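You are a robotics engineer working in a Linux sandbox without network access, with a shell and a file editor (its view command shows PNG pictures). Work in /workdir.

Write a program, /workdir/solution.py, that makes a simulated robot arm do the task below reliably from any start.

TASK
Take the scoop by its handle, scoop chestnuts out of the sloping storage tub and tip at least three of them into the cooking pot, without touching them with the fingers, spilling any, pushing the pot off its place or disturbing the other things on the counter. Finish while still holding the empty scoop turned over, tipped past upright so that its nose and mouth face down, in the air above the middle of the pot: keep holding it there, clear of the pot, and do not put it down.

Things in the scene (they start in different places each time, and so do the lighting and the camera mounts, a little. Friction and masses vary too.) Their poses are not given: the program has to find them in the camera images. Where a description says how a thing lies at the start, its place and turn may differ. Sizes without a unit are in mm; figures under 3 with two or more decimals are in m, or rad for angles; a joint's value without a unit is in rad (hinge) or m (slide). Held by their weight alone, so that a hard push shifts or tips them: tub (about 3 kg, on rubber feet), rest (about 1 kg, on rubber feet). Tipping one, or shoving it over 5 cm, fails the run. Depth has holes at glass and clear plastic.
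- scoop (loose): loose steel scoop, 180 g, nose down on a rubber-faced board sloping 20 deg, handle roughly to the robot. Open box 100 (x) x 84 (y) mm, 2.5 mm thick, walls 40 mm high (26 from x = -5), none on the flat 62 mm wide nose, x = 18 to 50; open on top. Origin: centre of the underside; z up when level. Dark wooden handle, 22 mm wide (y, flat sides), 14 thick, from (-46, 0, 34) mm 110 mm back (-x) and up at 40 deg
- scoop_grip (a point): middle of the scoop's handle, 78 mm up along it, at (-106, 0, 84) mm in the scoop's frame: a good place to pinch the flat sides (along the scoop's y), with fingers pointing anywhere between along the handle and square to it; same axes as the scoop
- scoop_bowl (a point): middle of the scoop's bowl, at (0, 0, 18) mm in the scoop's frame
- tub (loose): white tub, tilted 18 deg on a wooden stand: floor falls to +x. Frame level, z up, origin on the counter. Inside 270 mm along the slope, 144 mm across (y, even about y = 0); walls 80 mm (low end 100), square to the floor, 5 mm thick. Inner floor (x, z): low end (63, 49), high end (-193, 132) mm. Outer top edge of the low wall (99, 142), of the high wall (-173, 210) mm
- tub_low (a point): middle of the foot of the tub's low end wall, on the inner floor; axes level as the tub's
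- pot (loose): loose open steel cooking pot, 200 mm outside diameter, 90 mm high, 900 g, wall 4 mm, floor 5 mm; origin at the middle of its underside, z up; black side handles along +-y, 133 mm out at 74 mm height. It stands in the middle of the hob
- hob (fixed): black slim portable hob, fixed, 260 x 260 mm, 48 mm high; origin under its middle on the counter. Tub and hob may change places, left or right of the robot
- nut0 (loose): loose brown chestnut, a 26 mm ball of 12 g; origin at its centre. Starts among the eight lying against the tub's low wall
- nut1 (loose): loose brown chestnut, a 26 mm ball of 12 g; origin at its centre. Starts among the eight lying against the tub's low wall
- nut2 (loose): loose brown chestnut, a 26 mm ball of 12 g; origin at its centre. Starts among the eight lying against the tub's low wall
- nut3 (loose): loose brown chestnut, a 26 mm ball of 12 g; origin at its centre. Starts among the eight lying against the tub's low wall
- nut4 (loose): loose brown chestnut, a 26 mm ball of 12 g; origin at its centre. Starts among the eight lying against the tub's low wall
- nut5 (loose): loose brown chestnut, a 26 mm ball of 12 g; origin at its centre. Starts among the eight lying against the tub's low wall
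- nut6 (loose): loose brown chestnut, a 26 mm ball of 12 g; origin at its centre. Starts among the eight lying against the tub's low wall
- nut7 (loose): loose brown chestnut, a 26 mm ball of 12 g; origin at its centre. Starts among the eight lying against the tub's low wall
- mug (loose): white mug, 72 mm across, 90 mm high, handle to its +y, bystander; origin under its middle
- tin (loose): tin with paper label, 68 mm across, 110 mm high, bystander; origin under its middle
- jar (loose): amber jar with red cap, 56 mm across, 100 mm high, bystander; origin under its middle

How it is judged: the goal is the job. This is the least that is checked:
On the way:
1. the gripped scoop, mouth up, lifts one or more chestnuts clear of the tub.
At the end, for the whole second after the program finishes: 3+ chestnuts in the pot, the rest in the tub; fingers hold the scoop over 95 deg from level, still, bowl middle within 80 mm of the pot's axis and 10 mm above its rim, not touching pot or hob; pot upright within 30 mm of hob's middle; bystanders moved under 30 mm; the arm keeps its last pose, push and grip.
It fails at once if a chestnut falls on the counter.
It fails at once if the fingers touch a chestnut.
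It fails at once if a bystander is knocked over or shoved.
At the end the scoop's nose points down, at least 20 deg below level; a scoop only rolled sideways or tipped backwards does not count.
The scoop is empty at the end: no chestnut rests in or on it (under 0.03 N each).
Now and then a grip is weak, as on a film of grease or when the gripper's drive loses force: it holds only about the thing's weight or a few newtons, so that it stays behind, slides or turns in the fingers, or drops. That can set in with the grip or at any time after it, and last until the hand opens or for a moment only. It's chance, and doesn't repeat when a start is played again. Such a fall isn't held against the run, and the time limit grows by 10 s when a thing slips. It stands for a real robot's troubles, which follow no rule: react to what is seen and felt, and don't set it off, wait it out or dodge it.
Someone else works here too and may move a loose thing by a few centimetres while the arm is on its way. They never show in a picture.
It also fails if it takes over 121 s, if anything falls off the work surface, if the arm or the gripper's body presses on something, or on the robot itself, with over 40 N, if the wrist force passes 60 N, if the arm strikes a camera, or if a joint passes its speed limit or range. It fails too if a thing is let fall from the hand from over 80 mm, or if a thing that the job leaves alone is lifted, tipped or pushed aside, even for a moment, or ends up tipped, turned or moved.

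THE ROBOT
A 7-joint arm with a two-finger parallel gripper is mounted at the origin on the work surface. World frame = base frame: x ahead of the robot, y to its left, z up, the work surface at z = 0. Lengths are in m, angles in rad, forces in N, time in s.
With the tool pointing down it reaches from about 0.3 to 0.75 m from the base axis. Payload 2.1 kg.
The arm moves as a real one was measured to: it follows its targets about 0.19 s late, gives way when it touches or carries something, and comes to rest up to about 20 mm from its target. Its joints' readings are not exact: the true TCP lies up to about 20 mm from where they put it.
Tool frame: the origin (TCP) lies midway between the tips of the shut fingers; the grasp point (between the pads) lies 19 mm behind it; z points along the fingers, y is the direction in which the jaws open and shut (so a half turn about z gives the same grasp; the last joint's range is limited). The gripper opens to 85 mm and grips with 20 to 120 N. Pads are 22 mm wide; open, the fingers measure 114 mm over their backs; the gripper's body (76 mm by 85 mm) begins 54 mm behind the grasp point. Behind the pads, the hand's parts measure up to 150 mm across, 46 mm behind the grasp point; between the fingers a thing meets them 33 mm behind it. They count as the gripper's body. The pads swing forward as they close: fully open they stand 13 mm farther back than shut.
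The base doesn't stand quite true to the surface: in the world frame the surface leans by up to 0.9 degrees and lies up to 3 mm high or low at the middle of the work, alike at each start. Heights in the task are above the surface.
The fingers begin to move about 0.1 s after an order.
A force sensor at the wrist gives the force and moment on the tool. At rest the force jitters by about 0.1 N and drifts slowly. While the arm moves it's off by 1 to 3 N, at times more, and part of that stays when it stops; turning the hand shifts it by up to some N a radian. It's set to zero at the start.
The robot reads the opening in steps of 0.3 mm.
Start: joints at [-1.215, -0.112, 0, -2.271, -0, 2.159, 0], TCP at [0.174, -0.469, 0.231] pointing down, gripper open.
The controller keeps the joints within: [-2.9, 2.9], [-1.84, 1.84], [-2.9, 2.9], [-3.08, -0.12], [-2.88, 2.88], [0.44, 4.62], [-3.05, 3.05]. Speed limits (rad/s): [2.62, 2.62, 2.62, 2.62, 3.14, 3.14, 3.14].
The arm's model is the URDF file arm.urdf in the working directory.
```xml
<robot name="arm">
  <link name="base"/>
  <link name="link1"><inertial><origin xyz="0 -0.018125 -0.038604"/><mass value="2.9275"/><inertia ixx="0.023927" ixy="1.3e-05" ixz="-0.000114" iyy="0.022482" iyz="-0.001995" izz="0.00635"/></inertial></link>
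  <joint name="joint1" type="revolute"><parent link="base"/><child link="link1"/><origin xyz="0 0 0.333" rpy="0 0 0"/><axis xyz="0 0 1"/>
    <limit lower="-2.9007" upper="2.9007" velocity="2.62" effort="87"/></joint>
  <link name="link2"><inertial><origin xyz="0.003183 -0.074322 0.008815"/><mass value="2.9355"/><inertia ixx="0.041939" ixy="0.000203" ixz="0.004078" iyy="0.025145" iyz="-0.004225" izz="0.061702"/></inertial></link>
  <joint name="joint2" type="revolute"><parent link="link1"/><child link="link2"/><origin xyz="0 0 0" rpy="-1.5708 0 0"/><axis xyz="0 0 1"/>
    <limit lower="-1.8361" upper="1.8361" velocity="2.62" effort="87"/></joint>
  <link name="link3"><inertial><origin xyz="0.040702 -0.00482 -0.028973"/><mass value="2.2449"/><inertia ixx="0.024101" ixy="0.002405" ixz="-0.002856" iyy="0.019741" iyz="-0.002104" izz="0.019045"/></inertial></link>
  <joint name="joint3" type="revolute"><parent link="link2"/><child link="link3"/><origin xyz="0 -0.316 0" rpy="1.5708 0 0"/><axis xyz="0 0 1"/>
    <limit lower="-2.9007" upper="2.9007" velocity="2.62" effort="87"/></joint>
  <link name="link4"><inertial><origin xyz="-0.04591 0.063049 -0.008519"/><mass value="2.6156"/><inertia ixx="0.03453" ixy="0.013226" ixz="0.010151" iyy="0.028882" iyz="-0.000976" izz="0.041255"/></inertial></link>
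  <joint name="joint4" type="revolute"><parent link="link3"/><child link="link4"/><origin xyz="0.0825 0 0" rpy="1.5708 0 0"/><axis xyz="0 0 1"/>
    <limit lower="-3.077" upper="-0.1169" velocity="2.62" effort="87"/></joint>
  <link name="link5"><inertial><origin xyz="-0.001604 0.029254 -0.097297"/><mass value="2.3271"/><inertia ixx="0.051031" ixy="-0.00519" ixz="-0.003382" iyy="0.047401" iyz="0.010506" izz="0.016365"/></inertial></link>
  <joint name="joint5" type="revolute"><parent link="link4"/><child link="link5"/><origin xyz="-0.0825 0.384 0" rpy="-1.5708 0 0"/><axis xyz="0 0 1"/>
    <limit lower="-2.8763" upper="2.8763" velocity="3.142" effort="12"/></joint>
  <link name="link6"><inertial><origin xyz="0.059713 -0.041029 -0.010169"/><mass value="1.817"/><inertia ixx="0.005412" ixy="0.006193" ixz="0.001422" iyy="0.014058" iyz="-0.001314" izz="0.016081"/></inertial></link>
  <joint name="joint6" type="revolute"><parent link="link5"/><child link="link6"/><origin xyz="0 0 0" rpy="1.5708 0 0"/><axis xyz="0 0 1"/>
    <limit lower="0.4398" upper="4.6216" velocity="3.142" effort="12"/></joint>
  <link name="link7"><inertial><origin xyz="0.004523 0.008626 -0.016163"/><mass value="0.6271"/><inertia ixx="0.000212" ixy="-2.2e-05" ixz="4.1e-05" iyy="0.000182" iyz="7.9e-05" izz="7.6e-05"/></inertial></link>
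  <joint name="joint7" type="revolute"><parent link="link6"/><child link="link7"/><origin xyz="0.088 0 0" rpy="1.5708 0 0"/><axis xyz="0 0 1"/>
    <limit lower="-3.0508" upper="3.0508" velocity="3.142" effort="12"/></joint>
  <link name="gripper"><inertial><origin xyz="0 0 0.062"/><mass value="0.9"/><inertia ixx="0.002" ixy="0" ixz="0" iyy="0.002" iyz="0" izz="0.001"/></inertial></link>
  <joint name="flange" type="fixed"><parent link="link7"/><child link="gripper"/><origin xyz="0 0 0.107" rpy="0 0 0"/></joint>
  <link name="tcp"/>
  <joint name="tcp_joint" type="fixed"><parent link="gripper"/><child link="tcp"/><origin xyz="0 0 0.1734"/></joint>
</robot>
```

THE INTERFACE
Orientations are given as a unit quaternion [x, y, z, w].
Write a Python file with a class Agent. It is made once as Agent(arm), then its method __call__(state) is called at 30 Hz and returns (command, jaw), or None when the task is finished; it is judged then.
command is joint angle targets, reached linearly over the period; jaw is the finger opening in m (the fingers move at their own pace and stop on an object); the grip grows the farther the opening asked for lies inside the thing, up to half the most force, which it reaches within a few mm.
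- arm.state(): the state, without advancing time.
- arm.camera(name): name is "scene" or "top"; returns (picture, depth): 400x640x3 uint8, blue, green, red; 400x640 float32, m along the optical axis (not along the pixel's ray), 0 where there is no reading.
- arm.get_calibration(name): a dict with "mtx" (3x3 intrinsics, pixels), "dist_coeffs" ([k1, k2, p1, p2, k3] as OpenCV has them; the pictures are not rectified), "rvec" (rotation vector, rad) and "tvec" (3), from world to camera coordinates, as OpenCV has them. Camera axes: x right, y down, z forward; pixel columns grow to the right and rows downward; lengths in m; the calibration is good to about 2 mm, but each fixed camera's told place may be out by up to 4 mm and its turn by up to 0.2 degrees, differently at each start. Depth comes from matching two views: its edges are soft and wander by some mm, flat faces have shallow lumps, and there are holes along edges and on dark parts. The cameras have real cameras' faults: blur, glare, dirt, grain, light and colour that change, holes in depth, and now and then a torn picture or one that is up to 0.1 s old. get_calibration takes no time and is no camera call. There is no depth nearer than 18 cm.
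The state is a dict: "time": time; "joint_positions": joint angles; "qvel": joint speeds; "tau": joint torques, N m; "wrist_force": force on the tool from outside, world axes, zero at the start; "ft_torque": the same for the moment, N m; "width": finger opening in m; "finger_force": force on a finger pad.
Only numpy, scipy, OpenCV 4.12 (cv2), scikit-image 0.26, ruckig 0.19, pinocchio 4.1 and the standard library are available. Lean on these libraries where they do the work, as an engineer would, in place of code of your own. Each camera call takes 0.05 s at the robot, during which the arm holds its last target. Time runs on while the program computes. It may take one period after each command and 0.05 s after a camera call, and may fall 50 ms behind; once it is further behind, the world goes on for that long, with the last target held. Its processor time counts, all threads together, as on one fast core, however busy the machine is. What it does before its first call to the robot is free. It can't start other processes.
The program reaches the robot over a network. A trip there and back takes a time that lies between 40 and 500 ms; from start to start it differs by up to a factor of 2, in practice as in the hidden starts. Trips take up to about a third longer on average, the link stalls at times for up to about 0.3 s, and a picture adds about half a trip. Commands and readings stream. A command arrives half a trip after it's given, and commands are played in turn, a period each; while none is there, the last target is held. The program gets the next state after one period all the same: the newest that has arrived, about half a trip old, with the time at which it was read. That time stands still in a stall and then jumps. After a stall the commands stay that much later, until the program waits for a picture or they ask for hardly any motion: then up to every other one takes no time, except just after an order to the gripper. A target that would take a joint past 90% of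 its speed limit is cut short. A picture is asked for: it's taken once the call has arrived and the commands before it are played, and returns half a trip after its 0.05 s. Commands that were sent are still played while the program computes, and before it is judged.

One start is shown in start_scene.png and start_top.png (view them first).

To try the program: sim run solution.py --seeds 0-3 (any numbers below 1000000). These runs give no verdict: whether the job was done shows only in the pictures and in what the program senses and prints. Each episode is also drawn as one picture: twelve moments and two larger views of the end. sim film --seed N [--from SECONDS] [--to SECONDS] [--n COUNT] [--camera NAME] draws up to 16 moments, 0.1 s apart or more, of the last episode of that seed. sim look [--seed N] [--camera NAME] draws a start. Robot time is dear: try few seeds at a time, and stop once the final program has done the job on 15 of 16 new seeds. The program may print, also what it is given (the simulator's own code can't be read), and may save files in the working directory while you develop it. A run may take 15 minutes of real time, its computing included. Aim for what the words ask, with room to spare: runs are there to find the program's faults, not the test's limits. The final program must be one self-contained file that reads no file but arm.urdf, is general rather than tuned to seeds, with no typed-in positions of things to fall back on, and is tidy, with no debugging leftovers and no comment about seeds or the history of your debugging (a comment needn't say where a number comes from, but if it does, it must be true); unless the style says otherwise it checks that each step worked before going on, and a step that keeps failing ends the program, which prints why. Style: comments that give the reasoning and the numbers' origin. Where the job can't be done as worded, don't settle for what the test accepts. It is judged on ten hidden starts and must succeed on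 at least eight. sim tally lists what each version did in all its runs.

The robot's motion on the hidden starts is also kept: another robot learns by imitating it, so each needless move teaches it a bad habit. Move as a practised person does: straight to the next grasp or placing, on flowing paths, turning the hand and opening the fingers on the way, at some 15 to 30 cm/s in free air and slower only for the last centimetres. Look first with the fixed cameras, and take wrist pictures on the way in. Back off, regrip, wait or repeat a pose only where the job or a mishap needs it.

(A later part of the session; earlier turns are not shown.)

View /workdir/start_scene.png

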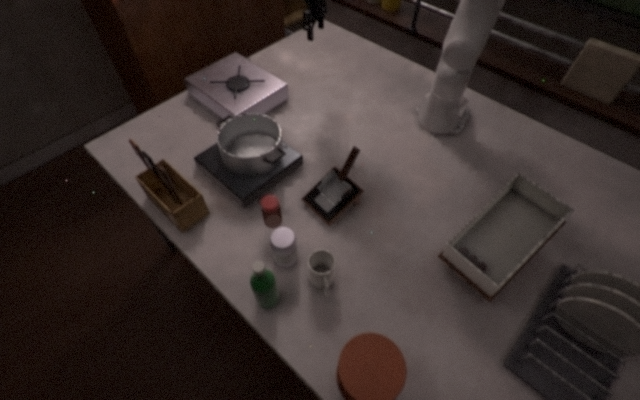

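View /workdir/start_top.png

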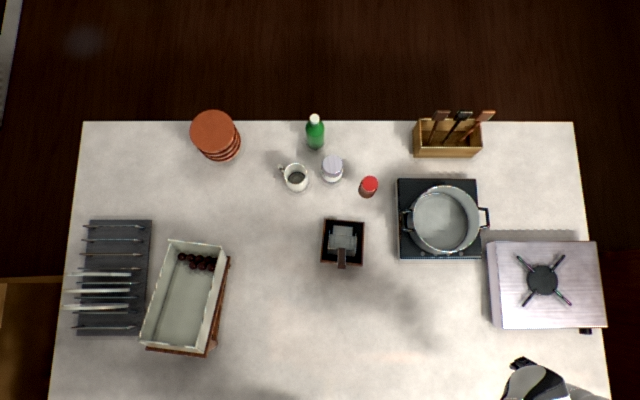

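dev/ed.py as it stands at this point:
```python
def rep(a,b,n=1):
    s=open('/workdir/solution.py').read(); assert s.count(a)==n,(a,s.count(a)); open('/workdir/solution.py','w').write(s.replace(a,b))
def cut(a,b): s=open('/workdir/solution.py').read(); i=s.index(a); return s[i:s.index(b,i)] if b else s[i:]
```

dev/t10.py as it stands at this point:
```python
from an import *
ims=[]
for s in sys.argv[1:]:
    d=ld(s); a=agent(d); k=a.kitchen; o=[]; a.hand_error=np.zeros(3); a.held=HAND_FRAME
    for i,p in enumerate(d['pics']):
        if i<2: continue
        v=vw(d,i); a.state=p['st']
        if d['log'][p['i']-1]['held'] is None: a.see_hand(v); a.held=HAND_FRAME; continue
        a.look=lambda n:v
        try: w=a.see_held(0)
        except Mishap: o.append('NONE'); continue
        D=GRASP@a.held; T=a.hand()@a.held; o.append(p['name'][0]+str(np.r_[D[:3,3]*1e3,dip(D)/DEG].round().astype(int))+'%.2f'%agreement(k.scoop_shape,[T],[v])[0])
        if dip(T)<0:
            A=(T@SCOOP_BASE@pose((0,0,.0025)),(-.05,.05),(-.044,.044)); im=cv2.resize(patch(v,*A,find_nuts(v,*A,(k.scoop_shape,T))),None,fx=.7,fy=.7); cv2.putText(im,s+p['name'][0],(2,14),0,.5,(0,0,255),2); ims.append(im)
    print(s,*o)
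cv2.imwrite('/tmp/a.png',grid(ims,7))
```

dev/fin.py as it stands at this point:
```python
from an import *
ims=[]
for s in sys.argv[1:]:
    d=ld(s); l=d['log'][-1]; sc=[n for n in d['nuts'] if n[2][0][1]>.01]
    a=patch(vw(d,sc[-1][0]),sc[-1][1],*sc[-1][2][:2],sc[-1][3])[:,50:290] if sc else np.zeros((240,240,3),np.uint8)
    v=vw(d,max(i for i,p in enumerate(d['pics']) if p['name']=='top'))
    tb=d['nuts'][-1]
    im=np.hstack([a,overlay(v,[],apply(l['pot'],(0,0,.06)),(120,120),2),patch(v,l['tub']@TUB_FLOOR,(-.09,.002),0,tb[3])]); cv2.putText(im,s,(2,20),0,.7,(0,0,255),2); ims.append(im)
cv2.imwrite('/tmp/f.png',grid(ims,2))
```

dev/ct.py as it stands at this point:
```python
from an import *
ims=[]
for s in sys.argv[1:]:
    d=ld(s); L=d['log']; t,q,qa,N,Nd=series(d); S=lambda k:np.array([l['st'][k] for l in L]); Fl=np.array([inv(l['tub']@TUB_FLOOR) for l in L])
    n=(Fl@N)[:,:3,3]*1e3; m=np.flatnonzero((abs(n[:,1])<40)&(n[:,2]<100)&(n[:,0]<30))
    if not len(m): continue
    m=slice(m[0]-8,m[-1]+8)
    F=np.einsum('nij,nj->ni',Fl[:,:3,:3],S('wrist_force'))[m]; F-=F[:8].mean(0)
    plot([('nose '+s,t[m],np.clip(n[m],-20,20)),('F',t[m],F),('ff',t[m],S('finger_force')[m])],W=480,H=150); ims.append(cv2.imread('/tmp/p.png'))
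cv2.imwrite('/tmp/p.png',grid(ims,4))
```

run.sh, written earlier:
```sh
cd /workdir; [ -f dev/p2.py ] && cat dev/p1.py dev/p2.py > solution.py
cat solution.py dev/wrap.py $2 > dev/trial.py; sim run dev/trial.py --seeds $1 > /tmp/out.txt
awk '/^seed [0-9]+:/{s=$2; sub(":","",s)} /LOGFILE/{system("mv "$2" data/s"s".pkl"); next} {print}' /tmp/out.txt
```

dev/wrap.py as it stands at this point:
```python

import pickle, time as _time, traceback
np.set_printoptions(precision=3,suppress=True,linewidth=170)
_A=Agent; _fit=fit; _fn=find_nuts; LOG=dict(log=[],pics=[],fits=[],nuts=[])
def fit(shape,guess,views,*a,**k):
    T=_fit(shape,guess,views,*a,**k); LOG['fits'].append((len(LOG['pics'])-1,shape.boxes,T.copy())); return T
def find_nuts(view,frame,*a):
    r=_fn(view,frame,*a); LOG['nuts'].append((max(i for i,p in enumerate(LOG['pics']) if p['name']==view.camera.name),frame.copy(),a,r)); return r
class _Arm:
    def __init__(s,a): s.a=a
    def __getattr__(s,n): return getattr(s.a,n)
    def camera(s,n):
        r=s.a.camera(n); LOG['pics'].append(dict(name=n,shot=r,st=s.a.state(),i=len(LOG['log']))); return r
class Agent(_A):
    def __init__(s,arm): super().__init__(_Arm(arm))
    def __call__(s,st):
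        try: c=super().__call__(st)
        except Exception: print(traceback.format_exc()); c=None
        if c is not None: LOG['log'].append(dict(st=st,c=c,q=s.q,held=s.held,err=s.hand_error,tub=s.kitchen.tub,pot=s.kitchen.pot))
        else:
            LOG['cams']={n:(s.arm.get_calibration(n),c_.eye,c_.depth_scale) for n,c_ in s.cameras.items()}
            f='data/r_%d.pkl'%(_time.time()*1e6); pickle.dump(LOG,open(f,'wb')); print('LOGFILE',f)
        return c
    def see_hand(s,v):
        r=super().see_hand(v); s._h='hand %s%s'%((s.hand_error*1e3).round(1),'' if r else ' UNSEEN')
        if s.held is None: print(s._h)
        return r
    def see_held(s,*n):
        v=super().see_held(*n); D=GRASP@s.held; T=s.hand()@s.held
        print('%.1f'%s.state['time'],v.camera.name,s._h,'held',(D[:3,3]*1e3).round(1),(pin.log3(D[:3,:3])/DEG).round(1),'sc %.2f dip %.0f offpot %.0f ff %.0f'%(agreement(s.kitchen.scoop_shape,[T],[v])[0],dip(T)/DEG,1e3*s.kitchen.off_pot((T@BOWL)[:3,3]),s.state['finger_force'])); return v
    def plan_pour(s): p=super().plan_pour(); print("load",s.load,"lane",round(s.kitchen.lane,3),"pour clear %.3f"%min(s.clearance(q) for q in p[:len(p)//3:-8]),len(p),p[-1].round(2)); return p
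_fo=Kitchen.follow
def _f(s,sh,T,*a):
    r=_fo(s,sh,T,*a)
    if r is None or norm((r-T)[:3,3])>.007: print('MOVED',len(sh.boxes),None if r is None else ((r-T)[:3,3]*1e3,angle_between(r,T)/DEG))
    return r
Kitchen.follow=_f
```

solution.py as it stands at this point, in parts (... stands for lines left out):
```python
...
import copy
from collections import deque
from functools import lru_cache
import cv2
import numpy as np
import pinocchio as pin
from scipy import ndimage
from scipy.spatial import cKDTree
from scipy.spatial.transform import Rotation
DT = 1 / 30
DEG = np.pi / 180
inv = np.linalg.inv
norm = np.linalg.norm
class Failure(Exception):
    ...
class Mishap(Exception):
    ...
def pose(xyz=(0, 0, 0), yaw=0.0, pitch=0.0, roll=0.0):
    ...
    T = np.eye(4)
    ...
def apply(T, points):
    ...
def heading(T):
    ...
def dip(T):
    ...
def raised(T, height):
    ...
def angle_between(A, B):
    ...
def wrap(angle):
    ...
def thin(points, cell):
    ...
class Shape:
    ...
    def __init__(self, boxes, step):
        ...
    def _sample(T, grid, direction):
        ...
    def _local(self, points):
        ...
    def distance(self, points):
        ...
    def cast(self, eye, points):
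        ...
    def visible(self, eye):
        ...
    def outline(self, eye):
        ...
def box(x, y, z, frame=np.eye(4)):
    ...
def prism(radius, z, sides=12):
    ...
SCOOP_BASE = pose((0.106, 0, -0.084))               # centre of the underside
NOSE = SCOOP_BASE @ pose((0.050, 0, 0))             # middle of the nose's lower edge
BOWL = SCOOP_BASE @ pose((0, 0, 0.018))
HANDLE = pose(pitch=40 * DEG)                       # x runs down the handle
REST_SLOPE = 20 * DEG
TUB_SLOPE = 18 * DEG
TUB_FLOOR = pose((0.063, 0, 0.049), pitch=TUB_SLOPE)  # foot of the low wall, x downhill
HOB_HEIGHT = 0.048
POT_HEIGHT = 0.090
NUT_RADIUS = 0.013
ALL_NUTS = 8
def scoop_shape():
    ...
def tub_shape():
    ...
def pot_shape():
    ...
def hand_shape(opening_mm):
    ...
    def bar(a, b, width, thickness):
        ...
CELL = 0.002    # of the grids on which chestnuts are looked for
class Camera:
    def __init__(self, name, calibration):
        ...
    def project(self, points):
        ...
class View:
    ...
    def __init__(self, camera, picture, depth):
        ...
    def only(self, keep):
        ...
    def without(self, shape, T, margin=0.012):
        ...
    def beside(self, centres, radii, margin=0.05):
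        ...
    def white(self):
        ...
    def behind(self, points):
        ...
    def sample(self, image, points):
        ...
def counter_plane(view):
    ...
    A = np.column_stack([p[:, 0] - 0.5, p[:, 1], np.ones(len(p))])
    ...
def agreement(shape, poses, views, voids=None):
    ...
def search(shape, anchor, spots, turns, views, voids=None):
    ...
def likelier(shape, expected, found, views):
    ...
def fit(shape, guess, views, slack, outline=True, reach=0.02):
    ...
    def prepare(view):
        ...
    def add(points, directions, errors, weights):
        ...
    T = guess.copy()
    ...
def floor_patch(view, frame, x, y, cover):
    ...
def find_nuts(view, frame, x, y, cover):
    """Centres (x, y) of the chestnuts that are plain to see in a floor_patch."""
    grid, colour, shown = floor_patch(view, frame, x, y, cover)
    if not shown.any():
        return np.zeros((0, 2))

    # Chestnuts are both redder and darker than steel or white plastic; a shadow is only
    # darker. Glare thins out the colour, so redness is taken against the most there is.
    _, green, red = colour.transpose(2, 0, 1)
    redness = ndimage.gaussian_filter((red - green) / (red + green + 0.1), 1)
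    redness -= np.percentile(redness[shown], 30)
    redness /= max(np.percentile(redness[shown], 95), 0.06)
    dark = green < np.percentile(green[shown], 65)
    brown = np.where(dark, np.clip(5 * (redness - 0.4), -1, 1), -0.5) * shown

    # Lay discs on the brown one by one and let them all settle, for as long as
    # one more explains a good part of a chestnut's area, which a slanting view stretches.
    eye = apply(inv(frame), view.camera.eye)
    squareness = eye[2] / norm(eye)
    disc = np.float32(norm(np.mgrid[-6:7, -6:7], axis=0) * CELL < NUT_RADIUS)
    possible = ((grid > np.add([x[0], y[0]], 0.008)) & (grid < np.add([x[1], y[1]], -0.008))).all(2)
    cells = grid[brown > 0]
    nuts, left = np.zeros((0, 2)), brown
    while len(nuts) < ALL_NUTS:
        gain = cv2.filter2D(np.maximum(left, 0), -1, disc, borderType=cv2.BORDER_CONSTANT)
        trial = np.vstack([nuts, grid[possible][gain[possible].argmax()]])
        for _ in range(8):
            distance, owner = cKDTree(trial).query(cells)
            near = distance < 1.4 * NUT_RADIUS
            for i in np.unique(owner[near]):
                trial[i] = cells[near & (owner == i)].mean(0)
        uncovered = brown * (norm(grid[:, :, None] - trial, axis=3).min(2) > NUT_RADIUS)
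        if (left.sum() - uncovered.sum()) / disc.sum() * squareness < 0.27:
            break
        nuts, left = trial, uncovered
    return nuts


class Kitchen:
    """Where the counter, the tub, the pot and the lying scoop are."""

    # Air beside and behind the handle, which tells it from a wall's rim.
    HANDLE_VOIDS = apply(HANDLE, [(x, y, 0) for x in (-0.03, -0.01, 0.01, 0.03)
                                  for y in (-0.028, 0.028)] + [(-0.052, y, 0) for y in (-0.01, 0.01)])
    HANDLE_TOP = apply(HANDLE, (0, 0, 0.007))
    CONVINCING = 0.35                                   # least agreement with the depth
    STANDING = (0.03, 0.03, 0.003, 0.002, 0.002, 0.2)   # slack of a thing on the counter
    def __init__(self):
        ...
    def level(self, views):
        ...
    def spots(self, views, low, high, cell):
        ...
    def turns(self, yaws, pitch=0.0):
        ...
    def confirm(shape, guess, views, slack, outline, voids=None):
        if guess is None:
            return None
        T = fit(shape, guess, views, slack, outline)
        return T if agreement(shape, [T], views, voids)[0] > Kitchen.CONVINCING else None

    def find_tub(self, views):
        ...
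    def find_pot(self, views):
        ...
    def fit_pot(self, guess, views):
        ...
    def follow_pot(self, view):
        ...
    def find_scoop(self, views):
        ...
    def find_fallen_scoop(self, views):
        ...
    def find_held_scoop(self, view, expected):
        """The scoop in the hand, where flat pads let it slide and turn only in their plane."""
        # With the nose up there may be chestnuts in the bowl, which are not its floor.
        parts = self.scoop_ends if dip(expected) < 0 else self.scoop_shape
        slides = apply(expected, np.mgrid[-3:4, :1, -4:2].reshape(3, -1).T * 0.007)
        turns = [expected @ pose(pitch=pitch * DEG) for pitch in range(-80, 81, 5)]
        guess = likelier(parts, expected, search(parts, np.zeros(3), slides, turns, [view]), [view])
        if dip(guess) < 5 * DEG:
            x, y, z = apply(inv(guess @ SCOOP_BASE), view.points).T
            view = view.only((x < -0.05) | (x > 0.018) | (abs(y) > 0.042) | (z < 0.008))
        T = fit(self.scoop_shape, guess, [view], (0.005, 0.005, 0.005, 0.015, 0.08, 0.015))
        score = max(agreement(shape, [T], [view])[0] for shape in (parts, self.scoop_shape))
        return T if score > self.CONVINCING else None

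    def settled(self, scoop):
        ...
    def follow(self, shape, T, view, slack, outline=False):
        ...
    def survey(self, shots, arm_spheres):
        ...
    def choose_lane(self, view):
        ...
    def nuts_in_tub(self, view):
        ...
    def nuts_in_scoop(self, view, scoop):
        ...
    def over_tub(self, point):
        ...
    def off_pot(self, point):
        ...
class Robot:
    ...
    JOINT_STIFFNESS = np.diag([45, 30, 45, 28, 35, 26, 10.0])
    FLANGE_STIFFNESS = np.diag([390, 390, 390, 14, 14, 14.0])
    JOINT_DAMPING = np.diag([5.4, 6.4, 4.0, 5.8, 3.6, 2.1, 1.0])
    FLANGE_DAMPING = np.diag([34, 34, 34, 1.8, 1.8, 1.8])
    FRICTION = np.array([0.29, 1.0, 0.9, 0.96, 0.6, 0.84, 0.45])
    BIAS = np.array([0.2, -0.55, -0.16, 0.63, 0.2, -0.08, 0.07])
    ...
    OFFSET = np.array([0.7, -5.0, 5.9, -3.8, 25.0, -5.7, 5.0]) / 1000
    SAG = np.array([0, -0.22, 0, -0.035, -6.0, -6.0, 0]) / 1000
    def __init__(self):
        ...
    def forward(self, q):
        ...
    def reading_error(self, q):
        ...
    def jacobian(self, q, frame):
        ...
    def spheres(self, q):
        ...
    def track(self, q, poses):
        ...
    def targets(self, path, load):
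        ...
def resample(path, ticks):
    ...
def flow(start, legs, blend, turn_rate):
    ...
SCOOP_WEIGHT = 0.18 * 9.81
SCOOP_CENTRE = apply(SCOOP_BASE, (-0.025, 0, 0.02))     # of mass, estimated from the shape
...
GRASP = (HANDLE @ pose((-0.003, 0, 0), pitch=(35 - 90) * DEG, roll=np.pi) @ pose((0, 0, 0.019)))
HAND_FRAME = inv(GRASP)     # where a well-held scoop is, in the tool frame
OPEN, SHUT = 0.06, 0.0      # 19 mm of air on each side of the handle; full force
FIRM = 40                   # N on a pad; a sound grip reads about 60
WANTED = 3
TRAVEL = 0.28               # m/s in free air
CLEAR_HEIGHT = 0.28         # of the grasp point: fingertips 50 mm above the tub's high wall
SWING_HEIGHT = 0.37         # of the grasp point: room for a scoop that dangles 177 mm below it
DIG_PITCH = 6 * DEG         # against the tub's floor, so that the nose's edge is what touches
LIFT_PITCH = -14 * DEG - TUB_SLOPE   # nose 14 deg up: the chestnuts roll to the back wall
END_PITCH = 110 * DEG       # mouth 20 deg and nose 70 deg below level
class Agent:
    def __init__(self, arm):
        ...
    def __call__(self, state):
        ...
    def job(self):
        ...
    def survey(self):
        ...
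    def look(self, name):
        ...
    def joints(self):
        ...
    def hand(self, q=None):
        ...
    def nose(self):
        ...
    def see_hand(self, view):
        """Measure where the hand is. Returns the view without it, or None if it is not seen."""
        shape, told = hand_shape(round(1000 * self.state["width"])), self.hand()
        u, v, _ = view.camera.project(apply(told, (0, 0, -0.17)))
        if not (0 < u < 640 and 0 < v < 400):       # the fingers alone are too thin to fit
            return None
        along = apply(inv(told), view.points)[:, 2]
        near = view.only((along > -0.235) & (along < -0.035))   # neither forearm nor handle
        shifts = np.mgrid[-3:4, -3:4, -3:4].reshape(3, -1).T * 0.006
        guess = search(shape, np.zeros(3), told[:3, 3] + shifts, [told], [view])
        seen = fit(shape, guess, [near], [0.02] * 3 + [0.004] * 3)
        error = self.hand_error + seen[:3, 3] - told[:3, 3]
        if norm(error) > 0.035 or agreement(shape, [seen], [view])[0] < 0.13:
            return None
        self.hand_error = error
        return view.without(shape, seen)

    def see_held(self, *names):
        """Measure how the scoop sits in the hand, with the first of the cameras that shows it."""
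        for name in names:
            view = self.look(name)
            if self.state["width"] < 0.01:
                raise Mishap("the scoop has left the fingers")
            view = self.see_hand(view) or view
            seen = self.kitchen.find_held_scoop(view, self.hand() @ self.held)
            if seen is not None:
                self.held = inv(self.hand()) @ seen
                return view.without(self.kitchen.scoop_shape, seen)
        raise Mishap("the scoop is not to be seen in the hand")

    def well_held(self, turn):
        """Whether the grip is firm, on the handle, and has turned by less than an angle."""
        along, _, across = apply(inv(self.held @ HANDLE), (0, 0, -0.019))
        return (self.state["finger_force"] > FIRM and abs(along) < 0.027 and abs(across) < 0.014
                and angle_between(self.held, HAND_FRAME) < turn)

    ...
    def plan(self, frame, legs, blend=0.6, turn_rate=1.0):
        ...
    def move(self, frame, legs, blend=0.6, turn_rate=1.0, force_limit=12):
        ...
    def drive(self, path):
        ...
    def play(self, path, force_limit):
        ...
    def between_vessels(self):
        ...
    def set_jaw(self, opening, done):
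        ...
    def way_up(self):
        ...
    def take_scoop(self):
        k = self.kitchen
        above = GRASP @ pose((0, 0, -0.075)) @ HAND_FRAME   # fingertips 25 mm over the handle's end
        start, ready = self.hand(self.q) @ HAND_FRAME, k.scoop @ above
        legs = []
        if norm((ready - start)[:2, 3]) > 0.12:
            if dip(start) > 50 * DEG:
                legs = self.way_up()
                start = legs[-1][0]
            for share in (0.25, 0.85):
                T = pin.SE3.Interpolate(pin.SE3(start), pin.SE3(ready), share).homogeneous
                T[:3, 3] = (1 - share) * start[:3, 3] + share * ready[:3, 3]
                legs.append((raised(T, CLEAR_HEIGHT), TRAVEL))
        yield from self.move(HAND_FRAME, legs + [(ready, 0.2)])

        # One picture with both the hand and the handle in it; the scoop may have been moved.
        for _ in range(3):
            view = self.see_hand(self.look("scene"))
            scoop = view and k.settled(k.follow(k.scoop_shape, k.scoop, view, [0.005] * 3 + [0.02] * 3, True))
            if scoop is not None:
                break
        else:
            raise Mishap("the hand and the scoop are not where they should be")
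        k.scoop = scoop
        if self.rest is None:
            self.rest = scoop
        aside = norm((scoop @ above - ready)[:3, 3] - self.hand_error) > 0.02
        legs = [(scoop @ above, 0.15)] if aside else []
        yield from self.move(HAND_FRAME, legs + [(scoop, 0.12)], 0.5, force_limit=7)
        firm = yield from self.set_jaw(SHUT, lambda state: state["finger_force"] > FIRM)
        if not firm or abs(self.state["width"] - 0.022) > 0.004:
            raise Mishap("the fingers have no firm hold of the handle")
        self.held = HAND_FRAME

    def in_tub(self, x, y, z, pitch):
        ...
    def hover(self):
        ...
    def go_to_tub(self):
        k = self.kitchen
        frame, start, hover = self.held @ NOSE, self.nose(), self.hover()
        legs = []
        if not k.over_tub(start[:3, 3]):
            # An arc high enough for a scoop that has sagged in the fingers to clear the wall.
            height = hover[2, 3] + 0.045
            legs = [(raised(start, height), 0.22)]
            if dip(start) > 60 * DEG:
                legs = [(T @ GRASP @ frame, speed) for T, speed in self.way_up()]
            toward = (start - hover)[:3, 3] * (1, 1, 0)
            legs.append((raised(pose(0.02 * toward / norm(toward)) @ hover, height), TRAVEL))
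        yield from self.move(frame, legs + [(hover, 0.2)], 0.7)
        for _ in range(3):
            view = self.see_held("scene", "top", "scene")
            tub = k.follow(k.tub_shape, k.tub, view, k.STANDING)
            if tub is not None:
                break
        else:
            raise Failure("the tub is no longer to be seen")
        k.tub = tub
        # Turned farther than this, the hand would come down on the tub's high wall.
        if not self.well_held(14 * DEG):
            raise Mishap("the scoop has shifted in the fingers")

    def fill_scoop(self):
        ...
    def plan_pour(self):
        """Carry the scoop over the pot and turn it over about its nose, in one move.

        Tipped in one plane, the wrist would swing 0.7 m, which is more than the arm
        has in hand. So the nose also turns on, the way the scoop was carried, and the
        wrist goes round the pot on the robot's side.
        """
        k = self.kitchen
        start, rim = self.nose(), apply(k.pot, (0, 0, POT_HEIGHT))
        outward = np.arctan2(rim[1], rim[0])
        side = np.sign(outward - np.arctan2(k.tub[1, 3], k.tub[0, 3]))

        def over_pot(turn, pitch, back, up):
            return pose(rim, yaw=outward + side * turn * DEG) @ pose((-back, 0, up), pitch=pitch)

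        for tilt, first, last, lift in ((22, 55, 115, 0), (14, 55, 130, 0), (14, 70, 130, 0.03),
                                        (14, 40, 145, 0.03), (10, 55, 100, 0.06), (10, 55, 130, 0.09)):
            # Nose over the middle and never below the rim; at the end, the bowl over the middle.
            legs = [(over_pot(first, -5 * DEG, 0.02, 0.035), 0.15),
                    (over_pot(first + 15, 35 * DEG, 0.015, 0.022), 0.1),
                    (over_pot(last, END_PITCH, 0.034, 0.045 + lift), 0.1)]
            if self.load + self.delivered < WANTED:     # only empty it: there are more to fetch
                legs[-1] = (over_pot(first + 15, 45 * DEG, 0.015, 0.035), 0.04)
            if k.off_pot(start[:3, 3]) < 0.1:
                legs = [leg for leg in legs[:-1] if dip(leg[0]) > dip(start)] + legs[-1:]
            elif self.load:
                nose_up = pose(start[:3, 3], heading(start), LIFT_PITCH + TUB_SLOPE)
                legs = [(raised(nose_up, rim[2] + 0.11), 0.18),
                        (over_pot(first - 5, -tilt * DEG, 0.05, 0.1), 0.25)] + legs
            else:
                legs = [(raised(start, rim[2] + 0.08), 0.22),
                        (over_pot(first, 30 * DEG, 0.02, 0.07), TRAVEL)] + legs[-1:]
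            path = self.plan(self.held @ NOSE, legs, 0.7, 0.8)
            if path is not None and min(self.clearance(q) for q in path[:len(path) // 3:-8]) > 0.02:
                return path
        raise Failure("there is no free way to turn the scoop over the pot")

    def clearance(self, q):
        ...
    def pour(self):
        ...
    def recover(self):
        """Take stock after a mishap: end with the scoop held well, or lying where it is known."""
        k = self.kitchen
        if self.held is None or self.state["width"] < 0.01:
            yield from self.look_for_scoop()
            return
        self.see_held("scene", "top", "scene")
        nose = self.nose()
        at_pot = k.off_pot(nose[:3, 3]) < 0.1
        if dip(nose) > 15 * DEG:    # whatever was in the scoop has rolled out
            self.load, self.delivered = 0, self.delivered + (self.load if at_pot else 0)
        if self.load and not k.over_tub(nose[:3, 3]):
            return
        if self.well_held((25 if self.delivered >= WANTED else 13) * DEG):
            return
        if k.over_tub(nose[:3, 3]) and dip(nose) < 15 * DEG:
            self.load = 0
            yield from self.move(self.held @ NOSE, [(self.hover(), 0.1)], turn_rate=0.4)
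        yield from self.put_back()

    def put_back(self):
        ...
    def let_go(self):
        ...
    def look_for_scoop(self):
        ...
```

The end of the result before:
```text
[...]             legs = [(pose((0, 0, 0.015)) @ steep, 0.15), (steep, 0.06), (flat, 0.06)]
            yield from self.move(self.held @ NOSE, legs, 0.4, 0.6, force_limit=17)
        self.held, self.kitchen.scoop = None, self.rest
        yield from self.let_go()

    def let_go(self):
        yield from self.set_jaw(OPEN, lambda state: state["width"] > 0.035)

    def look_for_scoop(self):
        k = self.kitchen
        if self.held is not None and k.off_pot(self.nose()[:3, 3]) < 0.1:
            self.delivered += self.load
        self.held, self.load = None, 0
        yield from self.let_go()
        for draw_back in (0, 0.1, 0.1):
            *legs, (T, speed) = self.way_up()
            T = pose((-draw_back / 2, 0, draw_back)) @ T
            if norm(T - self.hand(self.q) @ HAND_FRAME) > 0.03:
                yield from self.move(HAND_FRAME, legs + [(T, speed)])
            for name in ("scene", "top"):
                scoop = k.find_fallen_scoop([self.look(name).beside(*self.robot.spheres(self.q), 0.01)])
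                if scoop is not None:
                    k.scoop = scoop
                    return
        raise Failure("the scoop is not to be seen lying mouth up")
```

```bash
cd /workdir/dev; export OMP_NUM_THREADS=1 OPENBLAS_NUM_THREADS=1; python - <<'E'
from ed import *
rep("return T if score > self.CONVINCING else None","return T if score > 0.22 else None     # in the air, a wrong pose is seen through: below 0")
rep("Kitchen.CONVINCING","0.35"); rep(cut("    CONVINCING","    STANDING"),"")
rep("abs(across) < 0.014","abs(across) < 0.017")
rep('''            view = self.see_hand(self.look("scene"))
            scoop = view and k.settled(k.follow(k.scoop_shape, k.scoop, view, [0.005] * 3 + [0.02] * 3, True))
''','''            view = self.see_hand(self.look("scene"))
            scoop = k.settled(k.follow(k.scoop_shape, k.scoop, view, [0.005] * 3 + [0.02] * 3, True))
''')
rep("view = self.see_hand(view) or view","view = self.see_hand(view)")
rep('Returns the view without it, or None if it is not seen."""','if it shows, and return the view without it."""')
rep("Measure where the hand is. if","Measure where the hand is, if")
rep('''too thin to fit
            return None''','''too thin to fit
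            return view''')
rep('''        if norm(error) > 0.035 or agreement(shape, [seen], [view])[0] < 0.13:
            return None''','''        if norm(error) > 0.03 or agreement(shape, [seen], [view])[0] < 0.13:
            return view''')
rep("the hand and the scoop are not where they should be","the scoop is not where it was")
rep('''        if self.load and not k.over_tub(nose[:3, 3]):
''','''        elif dip(nose) > -3 * DEG:  # some may have: count on one, and come back for more
            self.load = min(self.load, 1)
        if self.load and not k.over_tub(nose[:3, 3]):
''')
rep('''        for tilt, first, last, lift in (''','''        # Degrees of nose-up tilt on the way and of turn at the pour's start and end, and
        # extra height at the end; the first choice that is in reach and free is taken.
        for tilt, first, last, lift in (''')
rep('''        # Turned farther than this, the hand would come down on the tub's high wall.''','''        # Turned much farther, the scoop would bring the hand down on the tub's high wall.''')
E
sed -i "s/'' if r else ' UNSEEN'/'' if r is not v else ' UNSEEN'/" wrap.py
cd ..; python dev/t10.py 15 18 31 33; python dev/kin.py;  bash dev/run.sh 34-41 | grep -v drawn | sed 's/peaks (.*limit)//'; S="$(seq 34 41)"; python dev/fin.py $S; python dev/ct.py $S
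```

View /tmp/f.png

View /tmp/p.png

```text
15 s[ 3  0 -1 -2]0.80 t[ 22  -4 -11  13]0.11 t[ 1 -1 -3 -1]0.75
18 s[ 2  4 -3 -1]0.66 s[-1  5 -4 -1]0.48 t[-7  3 -5 44]0.14
31 s[ 8  2  0 -3]0.55 s[ 9  2 -3 -3]0.62 s[ 8  1  1 -2]0.52 s[ 7  0  4 -1]0.62 t[-16   2   2  40]0.18 t[1 3 2 0]0.64
33 s[-2  1  0 -2]0.54 NONE s[-4 -1  3 -1]0.63 s[ 1  1  1 -2]0.50 t[-4  2  0  0]0.69
fail [] vmax [0.59 0.36 1.59 0.86 1.19] v90 [0.54 0.33 1.28 0.84 1.  ] travel [ 3.09  0.57  3.25  4.74 11.47] q4min -2.96
seed 34: ran (23.96 s, 1.06 s of it while the program computed)
  : {'wrist_N': 13.82, 'joint_speed': 0.31}
  printed:
    hand [-1.1 -0.6  3.6]
    9.6 scene hand [-1.2 -0.3  3.1] held [-1.3  0.2  1.5] [-0.6  0.1  0.2] sc 0.77 dip 24 offpot 559 ff 59
    15.2 top hand [-2.2 -2.3  1.6] held [0.7 1.6 1.3] [-0.1  0.8  0.5] sc 0.52 dip -14 offpot 560 ff 64
    load 3 lane -0.012 pour clear 0.132 196 [-1.14  0.6   0.16 -1.75  1.48  1.51  0.82]
    22.4 top hand [-2.4 -0.5  2.7] held [-7.1 -1.7  0.8] [-0.3  1.4  0.7] sc 0.69 dip 110 offpot 2 ff 65
    Done: at least 3 chestnuts tipped into the pot.
seed 35: ran (24.22 s, 1.11 s of it while the program computed)
  : {'wrist_N': 7.67, 'joint_speed': 0.36}
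  printed:
    hand [ 0.8 -2.7  3.2]
    9.8 scene hand [ 0.8 -2.7  3.2] UNSEEN held [1.8 0.8 2.3] [0.5 0.1 0. ] sc 0.62 dip 23 offpot 541 ff 59
    15.7 top hand [-3.4 -3.   3.2] held [5.3 0.5 1.9] [ 0.2  2.4 -0.3] sc 0.41 dip -12 offpot 536 ff 64
    load 4 lane -0.012 pour clear 0.161 193 [ 0.97  0.2   0.34 -2.33 -1.33  1.27 -0.59]
    22.7 top hand [-0.7 -3.8  3.1] held [-2.1  2.8  2.1] [ 0.2  3.1 -0.2] sc 0.83 dip 110 offpot 2 ff 64
    Done: at least 4 chestnuts tipped into the pot.
seed 36: ran (25.12 s, 1.14 s of it while the program computed)
  : {'wrist_N': 8.98, 'joint_speed': 0.31}
  printed:
    hand [0.  3.5 1.3]
    10.5 scene hand [0.5 3.8 2.4] held [ 2.7 -1.5  0.3] [-1.5  0.3 -0.6] sc 0.74 dip 24 offpot 601 ff 59
    16.2 top hand [0.1 1.4 2.2] held [ 1.1  2.4 -1.4] [-0.3  0.5  0.5] sc 0.51 dip -14 offpot 609 ff 60
    load 5 lane -0.012 pour clear 0.168 201 [-1.1   0.33 -0.16 -2.17  1.42  1.3   0.64]
    23.6 top hand [1.6 1.9 3.5] held [-0.4 -0.5  0.5] [0.3 2.1 0.3] sc 0.69 dip 111 offpot 1 ff 61
    Done: at least 5 chestnuts tipped into the pot.
seed 37: ran (30.87 s, 1.33 s of it while the program computed)
  : {'wrist_N': 6.76, 'joint_speed': 0.31}
  printed:
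    hand [2.1 2.7 2.4]
    At 7.8 s: the grip went weak.
    8.2 scene hand [1.3 2.9 3.7] held [ 2.2 -1.4 -8.9] [0.4 0.2 0.3] sc 0.56 dip 19 offpot 293 ff 12
    hand [2.6 2.7 1.5]
    16.1 scene hand [2.6 2.7 1.5] UNSEEN held [-1.   2.5  4.7] [0.4 0.4 0.4] sc 0.49 dip 24 offpot 674 ff 59
    21.8 top hand [1.3 2.7 1.9] held [ 0.4 -1.   1. ] [0.7 1.5 0.4] sc 0.54 dip -14 offpot 651 ff 63
    load 4 lane -0.012 pour clear 0.095 204 [ 1.12  0.55 -0.11 -1.82 -1.49  1.49 -0.78]
    29.3 top hand [2.3 0.7 3.3] held [-3.4  2.4  1.7] [-0.2  1.5 -0.2] sc 0.59 dip 109 offpot 2 ff 63
    Done: at least 4 chestnuts tipped into the pot.
seed 38: ran (11.46 s, 0.68 s of it while the program computed)
  : {'wrist_N': 2.5, 'joint_speed': 0.19}
  printed:
    hand [-2.8 -1.   3.5]
    9.9 scene hand [-2.1  0.4  2.1] held [-2.  -2.8  0.2] [-1.  -0.4 -0.2] sc 0.76 dip 23 offpot 516 ff 59
    Stopped: the next move is out of the arm's reach
seed 39: ran (24.82 s, 1.0 s of it while the program computed)
  : {'wrist_N': 9.94, 'joint_speed': 0.31}
  printed:
    hand [0.8 2.8 4.6]
    10.2 scene hand [0.8 2.8 4.6] UNSEEN held [-1.2 -0.1  2.1] [-0.2  0.8  0.1] sc 0.60 dip 24 offpot 616 ff 59
    16.0 top hand [-3.5  3.5  3.9] held [-2.1 -0.9 -0.4] [-0.1  0.5  0. ] sc 0.47 dip -15 offpot 612 ff 61
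    load 5 lane -0.012 pour clear 0.104 202 [ 1.17  0.44  0.   -2.   -1.48  1.39 -0.7 ]
    23.3 top hand [-1.3  1.6  0.5] held [-4.6  2.7  4.5] [-0.8  2.2 -0.3] sc 0.64 dip 111 offpot 3 ff 62
    Done: at least 5 chestnuts tipped into the pot.
seed 40: ran (24.47 s, 0.94 s of it while the program computed)
  : {'wrist_N': 14.13, 'joint_speed': 0.32}
  printed:
    hand [1.7 3.9 3.5]
    9.8 scene hand [1.  3.5 2.5] held [-1.   0.7 -0.3] [ 0.  -0.9 -0.5] sc 0.53 dip 23 offpot 499 ff 59
    15.6 top hand [-1.3  6.6  2.6] held [ 1.8 -2.1  1.9] [0.2 2.4 0.2] sc 0.49 dip -11 offpot 526 ff 64
    load 4 lane -0.012 pour clear 0.151 195 [ 0.91  0.2   0.29 -2.33 -1.35  1.29 -0.58]
    22.9 top hand [ 0.8  4.9 -0.3] held [-4.7  2.8  0.4] [0.2 2.3 0.3] sc 0.78 dip 109 offpot 5 ff 65
    Done: at least 4 chestnuts tipped into the pot.
seed 41: ran (40.28 s, 1.24 s of it while the program computed)
  : {'wrist_N': 11.87, 'joint_speed': 0.32}
  printed:
    hand [-2.4 -2.3  6.3]
    10.2 scene hand [-2.5 -0.2  4.8] held [-4.5 -0.3  2.6] [-0.9  1.2  0.1] sc 0.74 dip 25 offpot 539 ff 59
    16.0 top hand [-5.7 -4.8  2.5] held [-3.2  3.9  2.1] [0.3 0.1 0.1] sc 0.32 dip -15 offpot 546 ff 59
    load 2 lane -0.012 pour clear 0.159 148 [-0.59  0.23 -0.09 -1.64  0.49  1.62  1.04]
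    25.3 scene hand [-2.8 -0.5  5. ] held [-5.  -1.6  2.2] [-0.   0.9  0.1] sc 0.67 dip 24 offpot 536 ff 60
    31.1 top hand [-5.5 -4.6  3. ] held [-3.   1.3  3.8] [-0.5  1.1 -0. ] sc 0.76 dip -14 offpot 545 ff 60
    31.6 scene hand [-5.1 -2.6  3.2] held [-4.6 -2.4  2. ] [-1.7  0.5 -0.4] sc 0.58 dip -15 offpot 541 ff 60
    load 1 lane 0.012 pour clear 0.149 194 [-1.19  0.4  -0.04 -2.08  1.49  1.39  0.67]
    38.7 top hand [-4.6 -2.7  2.1] held [-7.3  2.7  3. ] [-1.7  1.6 -0.2] sc 0.63 dip 110 offpot 8 ff 61
    Done: at least 3 chestnuts tipped into the pot.
8 run
Traceback (most recent call last):
  File "/workdir/dev/fin.py", line 7, in <module>
    tb=d['nuts'][-1]
       ~~~~~~~~~^^^^
IndexError: list index out of range
```

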